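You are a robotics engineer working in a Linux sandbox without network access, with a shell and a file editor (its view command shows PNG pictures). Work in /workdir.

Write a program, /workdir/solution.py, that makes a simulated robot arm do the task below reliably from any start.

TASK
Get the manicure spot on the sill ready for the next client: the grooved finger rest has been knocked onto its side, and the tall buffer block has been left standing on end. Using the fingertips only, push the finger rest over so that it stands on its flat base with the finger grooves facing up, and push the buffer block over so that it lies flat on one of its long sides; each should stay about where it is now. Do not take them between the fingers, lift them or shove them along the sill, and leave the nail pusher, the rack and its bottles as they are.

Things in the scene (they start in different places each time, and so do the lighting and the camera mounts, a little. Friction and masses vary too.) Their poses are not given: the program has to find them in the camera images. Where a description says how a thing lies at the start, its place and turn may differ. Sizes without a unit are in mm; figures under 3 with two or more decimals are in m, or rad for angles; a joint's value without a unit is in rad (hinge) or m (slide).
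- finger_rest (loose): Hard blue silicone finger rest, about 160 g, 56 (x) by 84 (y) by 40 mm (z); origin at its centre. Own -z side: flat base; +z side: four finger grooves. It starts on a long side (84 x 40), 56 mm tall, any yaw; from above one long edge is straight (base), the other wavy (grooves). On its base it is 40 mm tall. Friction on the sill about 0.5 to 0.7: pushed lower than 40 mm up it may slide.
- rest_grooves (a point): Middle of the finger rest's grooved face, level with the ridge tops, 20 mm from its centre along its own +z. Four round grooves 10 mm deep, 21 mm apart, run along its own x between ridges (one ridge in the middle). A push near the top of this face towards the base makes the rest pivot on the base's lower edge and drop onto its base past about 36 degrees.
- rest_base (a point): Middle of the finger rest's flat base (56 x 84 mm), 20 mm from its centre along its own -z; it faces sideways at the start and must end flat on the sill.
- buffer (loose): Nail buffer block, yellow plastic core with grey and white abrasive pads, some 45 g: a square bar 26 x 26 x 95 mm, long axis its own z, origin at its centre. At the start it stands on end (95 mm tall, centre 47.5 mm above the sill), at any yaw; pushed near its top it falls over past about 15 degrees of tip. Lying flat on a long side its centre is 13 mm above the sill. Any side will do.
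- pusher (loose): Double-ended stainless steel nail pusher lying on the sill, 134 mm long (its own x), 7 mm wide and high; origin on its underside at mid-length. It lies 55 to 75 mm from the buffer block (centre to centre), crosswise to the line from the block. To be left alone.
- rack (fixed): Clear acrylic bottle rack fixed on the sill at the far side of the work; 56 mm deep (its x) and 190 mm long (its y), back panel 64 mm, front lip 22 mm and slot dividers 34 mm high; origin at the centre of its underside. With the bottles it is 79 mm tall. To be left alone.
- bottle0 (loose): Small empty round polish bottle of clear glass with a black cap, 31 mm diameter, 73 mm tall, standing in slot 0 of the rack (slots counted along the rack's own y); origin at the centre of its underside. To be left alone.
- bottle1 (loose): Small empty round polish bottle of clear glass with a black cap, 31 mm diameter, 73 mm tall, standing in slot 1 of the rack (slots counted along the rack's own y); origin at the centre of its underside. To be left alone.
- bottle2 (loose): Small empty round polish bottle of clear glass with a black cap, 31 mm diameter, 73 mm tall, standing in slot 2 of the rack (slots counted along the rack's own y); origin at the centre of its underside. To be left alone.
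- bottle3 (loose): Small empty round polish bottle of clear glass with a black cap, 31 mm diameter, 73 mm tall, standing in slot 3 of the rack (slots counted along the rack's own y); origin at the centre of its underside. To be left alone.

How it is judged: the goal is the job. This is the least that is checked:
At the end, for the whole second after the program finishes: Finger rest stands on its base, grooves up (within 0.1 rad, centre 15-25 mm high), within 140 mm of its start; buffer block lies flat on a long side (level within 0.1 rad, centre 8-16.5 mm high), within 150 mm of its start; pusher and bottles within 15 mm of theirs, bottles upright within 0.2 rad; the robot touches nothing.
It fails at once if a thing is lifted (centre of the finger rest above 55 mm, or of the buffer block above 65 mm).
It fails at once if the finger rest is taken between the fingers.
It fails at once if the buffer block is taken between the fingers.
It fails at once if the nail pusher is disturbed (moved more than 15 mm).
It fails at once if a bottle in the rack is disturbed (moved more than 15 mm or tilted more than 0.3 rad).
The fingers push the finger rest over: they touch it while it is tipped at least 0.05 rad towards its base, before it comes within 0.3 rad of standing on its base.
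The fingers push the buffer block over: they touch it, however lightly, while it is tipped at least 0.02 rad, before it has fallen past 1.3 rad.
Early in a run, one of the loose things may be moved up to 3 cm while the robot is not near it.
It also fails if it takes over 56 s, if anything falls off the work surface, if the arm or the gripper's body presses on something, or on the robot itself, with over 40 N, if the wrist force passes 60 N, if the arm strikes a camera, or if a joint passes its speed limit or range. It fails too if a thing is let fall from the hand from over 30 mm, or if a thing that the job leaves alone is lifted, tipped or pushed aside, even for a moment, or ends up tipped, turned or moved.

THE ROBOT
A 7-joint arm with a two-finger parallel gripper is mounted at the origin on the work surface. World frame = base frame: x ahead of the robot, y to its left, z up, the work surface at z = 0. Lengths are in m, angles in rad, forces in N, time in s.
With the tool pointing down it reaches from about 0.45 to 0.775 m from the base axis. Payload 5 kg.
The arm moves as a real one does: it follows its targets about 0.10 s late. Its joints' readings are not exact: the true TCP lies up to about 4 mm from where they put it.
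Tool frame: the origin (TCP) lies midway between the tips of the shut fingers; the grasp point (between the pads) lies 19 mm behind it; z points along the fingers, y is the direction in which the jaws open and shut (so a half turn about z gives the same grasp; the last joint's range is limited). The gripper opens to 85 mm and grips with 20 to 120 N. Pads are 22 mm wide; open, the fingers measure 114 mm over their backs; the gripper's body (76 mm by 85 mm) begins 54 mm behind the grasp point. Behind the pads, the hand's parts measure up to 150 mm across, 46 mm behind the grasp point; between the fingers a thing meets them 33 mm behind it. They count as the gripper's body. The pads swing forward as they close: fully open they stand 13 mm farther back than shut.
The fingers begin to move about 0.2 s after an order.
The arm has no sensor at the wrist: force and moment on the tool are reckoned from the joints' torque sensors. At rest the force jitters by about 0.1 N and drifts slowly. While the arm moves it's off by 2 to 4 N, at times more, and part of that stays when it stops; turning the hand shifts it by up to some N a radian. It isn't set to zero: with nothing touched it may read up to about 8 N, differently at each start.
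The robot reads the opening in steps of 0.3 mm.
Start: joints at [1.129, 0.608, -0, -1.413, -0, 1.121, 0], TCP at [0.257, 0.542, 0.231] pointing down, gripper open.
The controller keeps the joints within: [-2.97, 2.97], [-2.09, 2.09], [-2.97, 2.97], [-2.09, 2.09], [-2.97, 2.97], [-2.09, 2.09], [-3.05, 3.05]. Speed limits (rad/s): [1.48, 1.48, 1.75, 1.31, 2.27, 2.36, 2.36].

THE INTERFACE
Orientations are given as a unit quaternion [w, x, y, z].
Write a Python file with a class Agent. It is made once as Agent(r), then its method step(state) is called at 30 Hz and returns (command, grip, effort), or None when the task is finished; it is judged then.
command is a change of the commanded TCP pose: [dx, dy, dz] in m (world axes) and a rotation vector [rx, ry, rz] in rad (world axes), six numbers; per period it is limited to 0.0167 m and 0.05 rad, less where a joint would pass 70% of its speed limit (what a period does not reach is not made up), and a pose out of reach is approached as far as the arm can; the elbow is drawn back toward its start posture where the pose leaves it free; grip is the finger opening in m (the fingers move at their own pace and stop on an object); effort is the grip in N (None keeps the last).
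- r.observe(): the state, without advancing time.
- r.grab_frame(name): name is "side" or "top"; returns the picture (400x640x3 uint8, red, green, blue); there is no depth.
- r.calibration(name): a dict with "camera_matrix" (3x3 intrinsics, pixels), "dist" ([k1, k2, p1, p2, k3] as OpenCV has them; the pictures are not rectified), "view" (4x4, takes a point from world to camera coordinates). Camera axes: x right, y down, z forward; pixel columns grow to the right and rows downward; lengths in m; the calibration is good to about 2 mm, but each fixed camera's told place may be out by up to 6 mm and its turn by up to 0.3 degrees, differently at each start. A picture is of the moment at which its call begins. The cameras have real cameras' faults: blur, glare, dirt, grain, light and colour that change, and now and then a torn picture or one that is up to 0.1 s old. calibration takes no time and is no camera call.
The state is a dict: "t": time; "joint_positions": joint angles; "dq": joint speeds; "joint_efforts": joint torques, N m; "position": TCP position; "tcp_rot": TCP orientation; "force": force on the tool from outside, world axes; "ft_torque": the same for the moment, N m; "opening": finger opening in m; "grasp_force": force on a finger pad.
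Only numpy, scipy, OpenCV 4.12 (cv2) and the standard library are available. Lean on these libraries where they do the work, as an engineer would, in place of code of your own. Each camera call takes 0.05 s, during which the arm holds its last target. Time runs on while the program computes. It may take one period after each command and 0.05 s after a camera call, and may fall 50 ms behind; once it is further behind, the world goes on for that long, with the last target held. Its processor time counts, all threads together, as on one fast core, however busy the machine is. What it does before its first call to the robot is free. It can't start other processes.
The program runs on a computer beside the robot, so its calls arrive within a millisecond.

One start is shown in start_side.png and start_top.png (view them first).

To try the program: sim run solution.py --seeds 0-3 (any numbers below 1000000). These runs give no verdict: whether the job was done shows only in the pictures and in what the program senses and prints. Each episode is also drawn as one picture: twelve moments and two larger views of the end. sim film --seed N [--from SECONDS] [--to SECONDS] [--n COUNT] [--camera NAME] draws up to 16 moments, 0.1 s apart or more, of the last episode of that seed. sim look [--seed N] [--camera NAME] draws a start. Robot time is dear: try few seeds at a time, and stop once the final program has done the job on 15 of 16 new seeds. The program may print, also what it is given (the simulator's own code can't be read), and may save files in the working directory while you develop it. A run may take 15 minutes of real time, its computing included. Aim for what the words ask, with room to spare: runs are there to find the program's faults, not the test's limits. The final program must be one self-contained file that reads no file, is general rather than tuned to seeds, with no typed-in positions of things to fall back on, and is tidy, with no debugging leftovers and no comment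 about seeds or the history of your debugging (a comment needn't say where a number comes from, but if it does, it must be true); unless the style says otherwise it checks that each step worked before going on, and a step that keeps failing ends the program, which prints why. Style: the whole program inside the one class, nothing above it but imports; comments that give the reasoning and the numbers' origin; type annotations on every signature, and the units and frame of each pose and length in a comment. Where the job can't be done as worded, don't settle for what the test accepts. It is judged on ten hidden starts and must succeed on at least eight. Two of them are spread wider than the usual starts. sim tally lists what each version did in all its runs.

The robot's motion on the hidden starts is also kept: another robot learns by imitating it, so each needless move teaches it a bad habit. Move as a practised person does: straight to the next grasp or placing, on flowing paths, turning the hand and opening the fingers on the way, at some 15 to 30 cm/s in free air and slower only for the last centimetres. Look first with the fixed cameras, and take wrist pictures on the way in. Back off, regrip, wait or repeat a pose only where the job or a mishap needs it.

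View /workdir/start_side.png

View /workdir/start_top.png

```bash
cd /workdir; ls -la; sim --help; sim run --help; sim look --help; sim film --help; nproc; python3 -V
```

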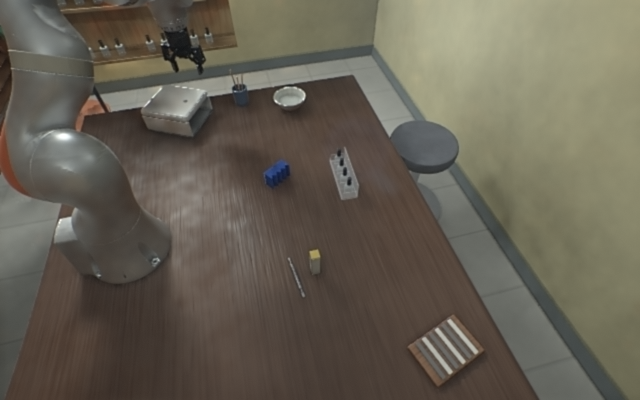

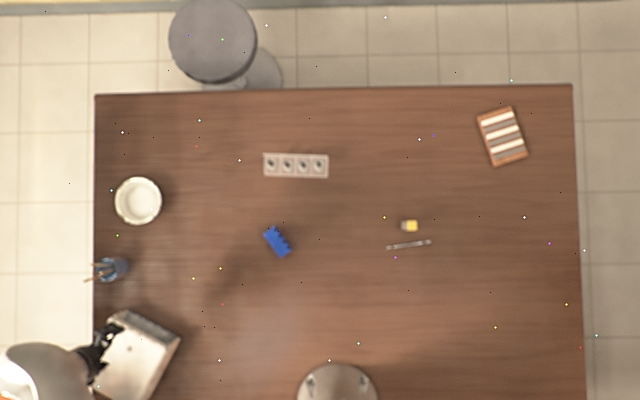

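```text
total 564
drwxr-xr-x  3 agent agent   4096 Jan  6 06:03 .
drwxr-xr-x 23 root  root    4096 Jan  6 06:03 ..
drwxr-xr-x  2 agent agent   4096 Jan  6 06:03 pics
-rw-r--r--  1 agent agent 258261 Jan  1  1970 start_side.png
-rw-r--r--  1 agent agent 299593 Jan  1  1970 start_top.png
usage: sim [-h] {run,look,film,tally} ...

positional arguments:
  {run,look,film,tally}

options:
  -h, --help            show this help message and exit
usage: sim run [-h] [--seeds SEEDS] [--film] program

positional arguments:
  program

options:
  -h, --help     show this help message and exit
  --seeds SEEDS
  --film
usage: sim look [-h] [--seed SEED] [--camera CAMERA]

options:
  -h, --help       show this help message and exit
  --seed SEED
  --camera CAMERA
usage: sim film [-h] [--seed SEED] [--from START] [--to STOP] [--n N]
                [--camera CAMERA]

options:
  -h, --help       show this help message and exit
  --seed SEED
  --from START
  --to STOP
  --n N
  --camera CAMERA
4
Python 3.13.15
```

```bash
cd /workdir; mkdir -p data; cat > probe.py <<'E'
import numpy as np, pickle, time, os
class Agent:
    def __init__(s,r):
        s.r=r
        d={'state':r.observe()}
        for n in('top','side'):
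            d[n+'_cal']=r.calibration(n)
            d[n]=[r.grab_frame(n) for _ in range(4)]
        k=len(os.listdir('data'))
        pickle.dump(d,open(f'data/p{k:03d}.pkl','wb'))
        print(k,d['state'],d['top_cal'],d['side_cal'])
    def step(s,st): return None
E
sim run probe.py --seeds 0-0; ls data pics; sim look --seed 1; sim tally
```

```text
seed 0: ran (1.7 s)
  peaks (forces smoothed over 0.04 s; joint_speed as a share of its limit): {'wrist_N': 0.03, 'joint_speed': 0.0}
  printed:
    0 {'t': 0.0, 'joint_positions': array([ 1.12899599e+00,  6.07797956e-01,  7.66463121e-06, -1.41319820e+00,
           -1.12937254e-07,  1.12059036e+00,  7.54079435e-06]), 'dq': array([-0.00219923, -0.00081033, -0.00171016,  0.00017609,  0.00094122,
            0.0034999 ,  0.00031667]), 'joint_efforts': array([  0.75592883, -60.58616814,   0.31967896,  23.8448697 ,
            -0.26878705,   0.97447236,  -0.16262439]), 'position': array([0.25653309, 0.54238426, 0.23132297]), 'tcp_rot': array([-3.44758919e-06,  8.44857595e-01,  5.34991256e-01,  1.44872318e-06]), 'force': array([ 2.3615955,  2.6824232, -4.3746271]), 'ft_torque': array([ 0.31865156, -0.56427638, -0.1751366 ]), 'grasp_force': 0.0, 'opening': 0.085514} {'camera_matrix': array([[391.65,   0.  , 327.07],
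           [  0.  , 391.16, 201.83],
           [  0.  ,   0.  ,   1.  ]]), 'dist': array([-0.05285,  0.06207,  0.00023,  0.00036, -0.02104]), 'view': array([[-0.00735372, -0.99997071,  0.00212311, -0.00758752],
           [-0.9974512 ,  0.00718447, -0.07098933,  0.62978335],
           [ 0.070972  , -0.00263973, -0.99747482,  1.15540616],
           [ 0.        ,  0.        ,  0.        ,  1.        ]])} {'camera_matrix': array([[356.42222222,   0.        , 319.5       ],
           [  0.        , 356.42222222, 199.5       ],
           [  0.        ,   0.        ,   1.        ]]), 'dist': array([-0.05,  0.06,  0.  ,  0.  ,  0.  ]), 'view': array([[ 0.97006225, -0.24281315,  0.00458323, -0.61175641],
           [-0.1823764 , -0.74081413, -0.64647759,  0.14416104],
           [ 0.16036858,  0.62628763, -0.76291921,  1.08767782],
           [ 0.        ,  0.        ,  0.        ,  1.        ]])}
1 run
data:
p000.pkl

pics:
picture: /workdir/pics/look_1.png
version 1, probe.py: 1 runs, on seeds 0; peak wrist force 0 N, highest fall 0 mm, largest shift of a thing to be left alone 0 mm
The program as it stands hasn't run.
```

View /workdir/pics/look_1.png

```bash
cd /workdir; sed -i 's/print(k,.*/print(k)/' probe.py; time sim run probe.py --seeds 1-15 | grep -v -e peaks -e printed | tr '\n' ' '; ls pics
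```

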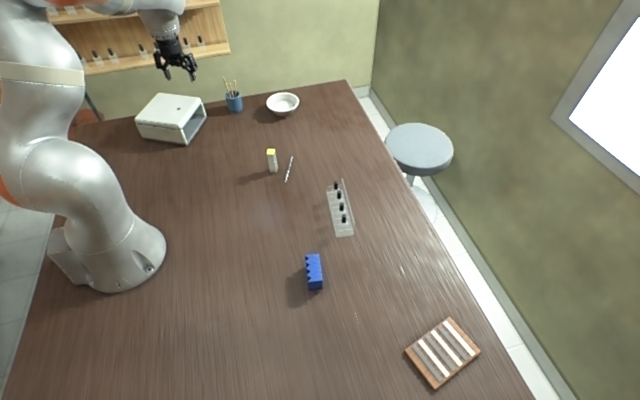

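```text
seed 1: ran (1.7 s)     1 seed 2: ran (1.7 s)     4 seed 3: ran (1.7 s)     2 seed 4: ran (1.7 s)     3 seed 5: ran (1.7 s)     5 seed 6: ran (1.7 s)     6 seed 7: ran (1.7 s)     7 seed 8: ran (1.7 s)     8 seed 9: ran (1.7 s)     10 seed 10: ran (1.7 s)     9 seed 11: ran (1.7 s)     11 seed 12: ran (1.7 s)     12 seed 13: ran (1.7 s)     13 seed 14: ran (1.7 s)     15 seed 15: ran (1.7 s)     14 15 run look_1.png

real	1m5.542s
user	0m0.074s
sys	0m0.013s
```

```bash
cd /workdir; cat > mont.py <<'E'
import pickle,glob,cv2,numpy as np
D=[pickle.load(open(f,'rb')) for f in sorted(glob.glob('data/p*.pkl'))]
for n,(a,b,c,d) in dict(top=(110,330,170,490),side=(110,350,200,420)).items():
    T=[cv2.resize(x[n][0][a:b,c:d,::-1],None,fx=1.5,fy=1.5,interpolation=cv2.INTER_CUBIC) for x in D]
    cv2.imwrite(f'm_{n}.png',np.vstack([np.hstack(T[i:i+4]) for i in range(0,16,4)]))
for x in D:
    print([(-x[n+'_cal']['view'][:3,:3].T@x[n+'_cal']['view'][:3,3]).round(3) for n in('top','side')],x['top_cal']['camera_matrix'][0], x['state']['position'].round(3))
E
python3 mont.py
```

View /workdir/m_top.png

View /workdir/m_side.png

```text
[array([ 0.546, -0.009,  1.197]), array([ 0.445, -0.723,  0.926])] [391.65   0.   327.07] [0.257 0.542 0.231]
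[array([0.529, 0.002, 1.218]), array([ 0.445, -0.709,  0.94 ])] [391.65   0.   327.07] [0.257 0.542 0.231]
[array([0.553, 0.002, 1.224]), array([ 0.425, -0.699,  0.927])] [391.65   0.   327.07] [0.257 0.542 0.231]
[array([ 0.53 , -0.012,  1.222]), array([ 0.461, -0.736,  0.955])] [391.65   0.   327.07] [0.257 0.542 0.231]
[array([0.54 , 0.018, 1.224]), array([ 0.441, -0.705,  0.962])] [391.65   0.   327.07] [0.257 0.542 0.231]
[array([0.539, 0.013, 1.209]), array([ 0.428, -0.712,  0.946])] [391.65   0.   327.07] [0.257 0.542 0.231]
[array([ 0.566, -0.013,  1.212]), array([ 0.445, -0.722,  0.939])] [391.65   0.   327.07] [0.257 0.542 0.231]
[array([ 0.525, -0.008,  1.202]), array([ 0.427, -0.727,  0.946])] [391.65   0.   327.07] [0.257 0.542 0.231]
[array([0.561, 0.01 , 1.214]), array([ 0.46 , -0.721,  0.964])] [391.65   0.   327.07] [0.257 0.542 0.231]
[array([ 0.565, -0.008,  1.229]), array([ 0.462, -0.704,  0.965])] [391.65   0.   327.07] [0.257 0.542 0.231]
[array([5.390e-01, 1.000e-03, 1.223e+00]), array([ 0.458, -0.706,  0.948])] [391.65   0.   327.07] [0.257 0.542 0.231]
[array([ 0.536, -0.007,  1.229]), array([ 0.452, -0.725,  0.968])] [391.65   0.   327.07] [0.257 0.542 0.231]
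[array([0.548, 0.008, 1.211]), array([ 0.428, -0.704,  0.958])] [391.65   0.   327.07] [0.257 0.542 0.231]
[array([ 5.630e-01, -1.000e-03,  1.225e+00]), array([ 0.432, -0.716,  0.956])] [391.65   0.   327.07] [0.257 0.542 0.231]
[array([0.536, 0.005, 1.224]), array([ 0.44 , -0.711,  0.956])] [391.65   0.   327.07] [0.257 0.542 0.231]
[array([5.600e-01, 1.000e-03, 1.216e+00]), array([ 0.437, -0.726,  0.944])] [391.65   0.   327.07] [0.257 0.542 0.231]
```

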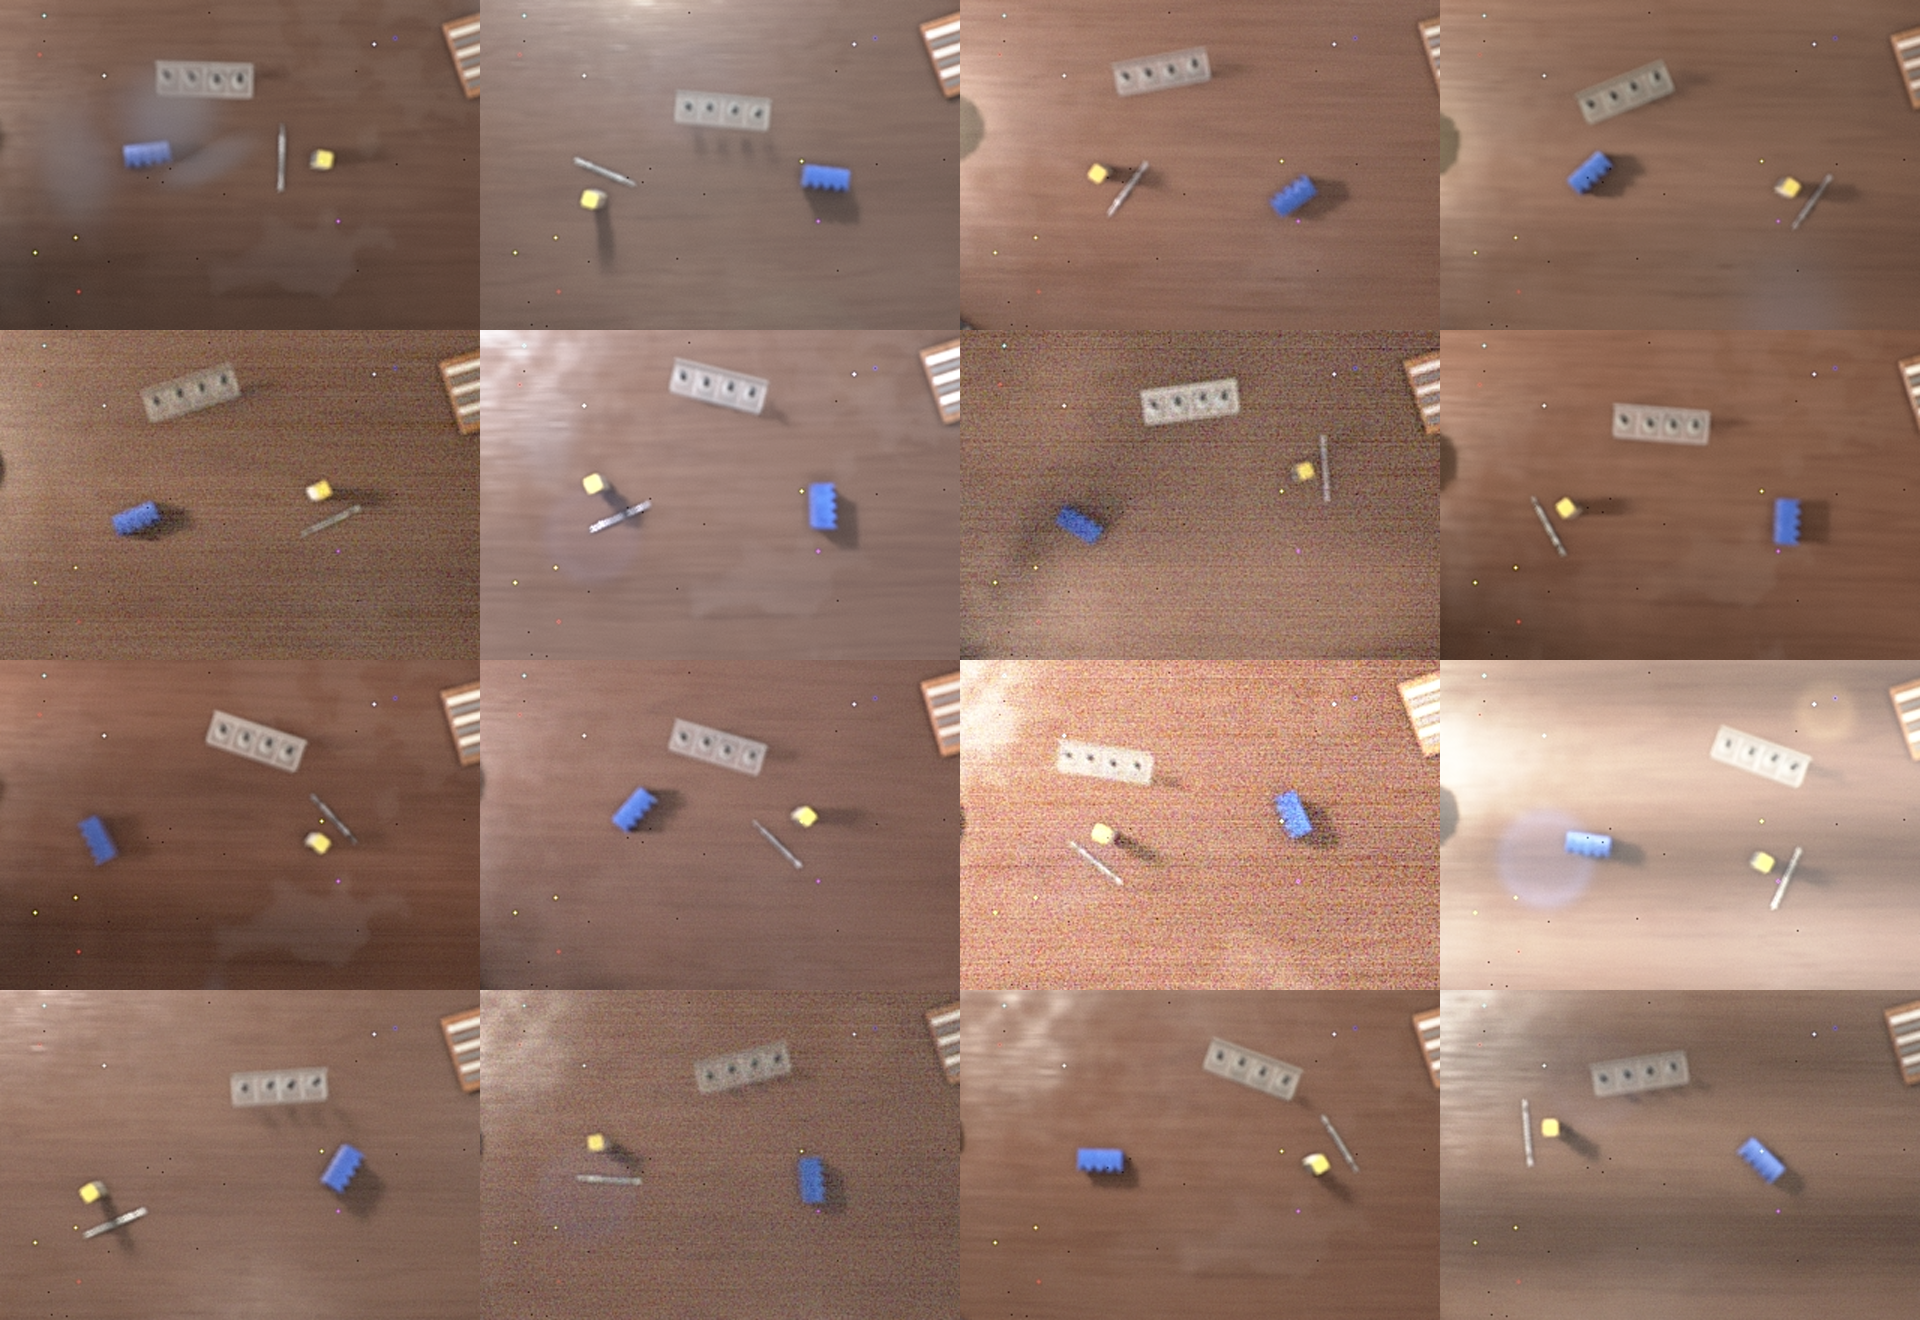

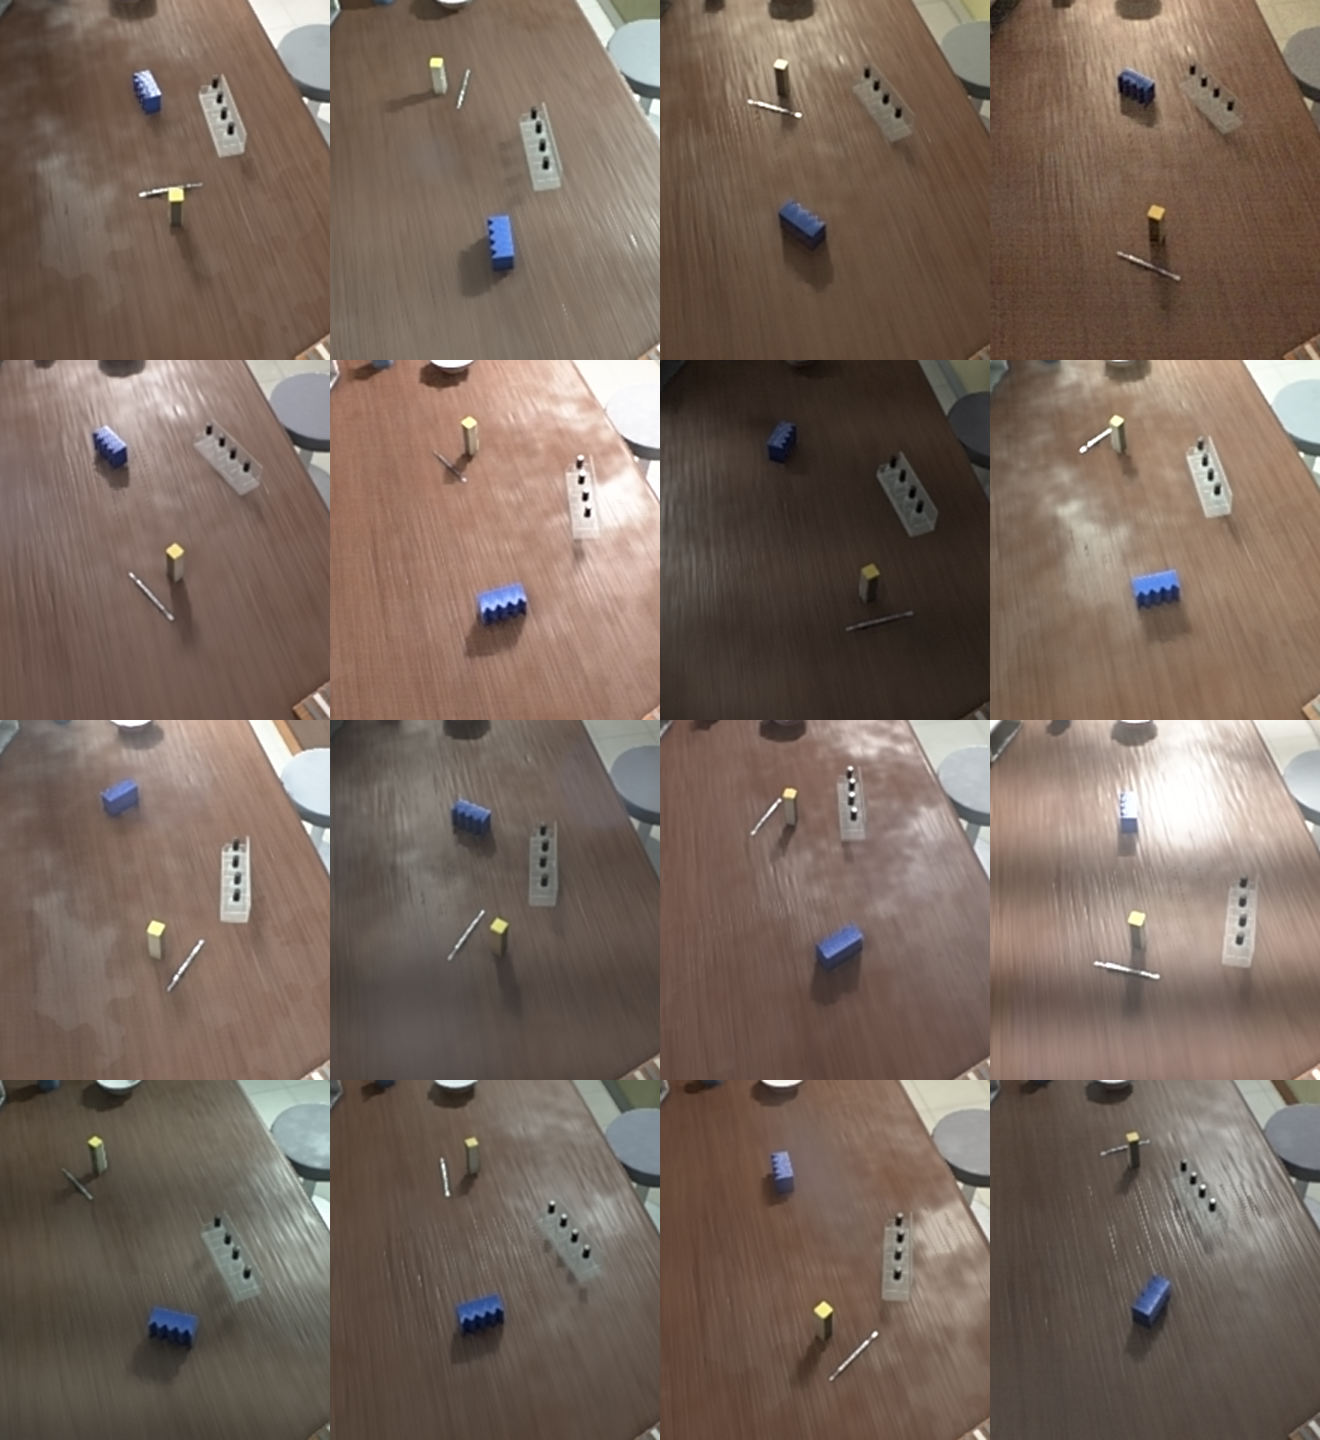

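```bash
cd /workdir; cat > zoom.py <<'E'
import pickle,glob,cv2,numpy as np
D=[pickle.load(open(f,'rb')) for f in sorted(glob.glob('data/p*.pkl'))]
def proj(c,P):
    V=c['view'];return cv2.projectPoints(np.array(P,float).reshape(-1,3),cv2.Rodrigues(V[:3,:3])[0],V[:3,3],c['camera_matrix'],c['dist'])[0].reshape(-1,2)
def back(c,uv,z):
    V=c['view'];n=cv2.undistortPoints(np.array(uv,float).reshape(1,1,2),c['camera_matrix'],c['dist'])[0,0]
    d=V[:3,:3].T@[*n,1];o=-V[:3,:3].T@V[:3,3];return o+d*(z-o[2])/d[2]
rows=[]
for x in D:
    I={n:np.mean(x[n],0).astype(np.float32) for n in('top','side')}
    t=cv2.GaussianBlur(I['top'],(0,0),2)[130:320,180:470]
    P=[]
    for s,z in((t[...,2]-t[...,0],.056),(t[...,1]-t[...,2],.095)):
        v,u=np.unravel_index(s.argmax(),s.shape);P.append(back(x['top_cal'],(u+180,v+130),z))
    print(np.round(P,3).tolist(), [np.abs(np.float32(x[n][0])-x[n][1]).mean().round(1) for n in ('top','side')], [f.mean().round(1) for f in x['top']])
    T=[]
    for p in P:
        for n in I:
            u,v=proj(x[n+'_cal'],p*[1,1,.6])[0].astype(int)
            T.append(cv2.resize(I[n][v-22:v+22,u-22:u+22,::-1],None,fx=5,fy=5,interpolation=cv2.INTER_CUBIC))
    rows.append(np.hstack(T))
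cv2.imwrite('z.png',np.hstack([np.vstack(rows[:8]),np.vstack(rows[8:16])]))
E
python3 zoom.py
```

View /workdir/z.png

```text
[[0.596, 0.187, 0.056], [0.583, -0.178, 0.095]] [np.float32(1.4), np.float32(0.6)] [np.float64(130.9), np.float64(130.9), np.float64(130.9), np.float64(130.9)]
[[0.544, -0.212, 0.056], [0.506, 0.245, 0.095]] [np.float32(1.4), np.float32(3.1)] [np.float64(147.4), np.float64(147.4), np.float64(147.4), np.float64(147.3)]
[[0.495, -0.176, 0.056], [0.534, 0.202, 0.095]] [np.float32(2.5), np.float32(1.0)] [np.float64(143.8), np.float64(143.9), np.float64(143.8), np.float64(143.9)]
[[0.545, 0.197, 0.056], [0.535, -0.215, 0.095]] [np.float32(5.1), np.float32(4.4)] [np.float64(129.0), np.float64(128.4), np.float64(130.1), np.float64(128.6)]
[[0.521, 0.208, 0.056], [0.588, -0.178, 0.095]] [np.float32(8.2), np.float32(0.6)] [np.float64(127.7), np.float64(127.5), np.float64(128.2), np.float64(127.3)]
[[0.525, -0.219, 0.056], [0.584, 0.224, 0.095]] [np.float32(1.1), np.float32(1.6)] [np.float64(174.7), np.float64(174.7), np.float64(174.7), np.float64(174.7)]
[[0.505, 0.193, 0.056], [0.626, -0.223, 0.095]] [np.float32(10.9), np.float32(4.4)] [np.float64(135.9), np.float64(136.4), np.float64(135.0), np.float64(136.4)]
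[[0.542, -0.207, 0.056], [0.537, 0.218, 0.095]] [np.float32(1.5), np.float32(3.0)] [np.float64(135.7), np.float64(135.8), np.float64(135.7), np.float64(135.7)]
[[0.557, 0.26, 0.056], [0.538, -0.183, 0.095]] [np.float32(6.8), np.float32(1.0)] [np.float64(115.9), np.float64(114.5), np.float64(115.5), np.float64(115.7)]
[[0.565, 0.161, 0.056], [0.57, -0.195, 0.095]] [np.float32(2.6), np.float32(7.8)] [np.float64(144.8), np.float64(144.8), np.float64(144.8), np.float64(144.8)]
[[0.616, -0.193, 0.056], [0.573, 0.17, 0.095]] [np.float32(10.8), np.float32(1.3)] [np.float64(199.6), np.float64(199.4), np.float64(199.5), np.float64(199.7)]
[[0.521, 0.169, 0.056], [0.493, -0.163, 0.095]] [np.float32(19.4), np.float32(21.6)] [np.float64(202.5), np.float64(208.7), np.float64(201.5), np.float64(204.3)]
[[0.546, -0.221, 0.056], [0.498, 0.27, 0.095]] [np.float32(2.3), np.float32(9.9)] [np.float64(156.0), np.float64(155.9), np.float64(155.8), np.float64(156.0)]
[[0.516, -0.191, 0.056], [0.597, 0.233, 0.095]] [np.float32(7.5), np.float32(0.6)] [np.float64(125.3), np.float64(125.4), np.float64(125.2), np.float64(125.2)]
[[0.549, 0.225, 0.056], [0.545, -0.227, 0.095]] [np.float32(2.0), np.float32(2.3)] [np.float64(151.9), np.float64(152.0), np.float64(151.9), np.float64(151.9)]
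[[0.561, -0.16, 0.056], [0.595, 0.233, 0.095]] [np.float32(15.6), np.float32(1.4)] [np.float64(148.9), np.float64(150.6), np.float64(152.0), np.float64(148.6)]
[ WARN:0@1.761] global loadsave.cpp:1063 imwrite_ Unsupported depth image for selected encoder is fallbacked to CV_8U.
```

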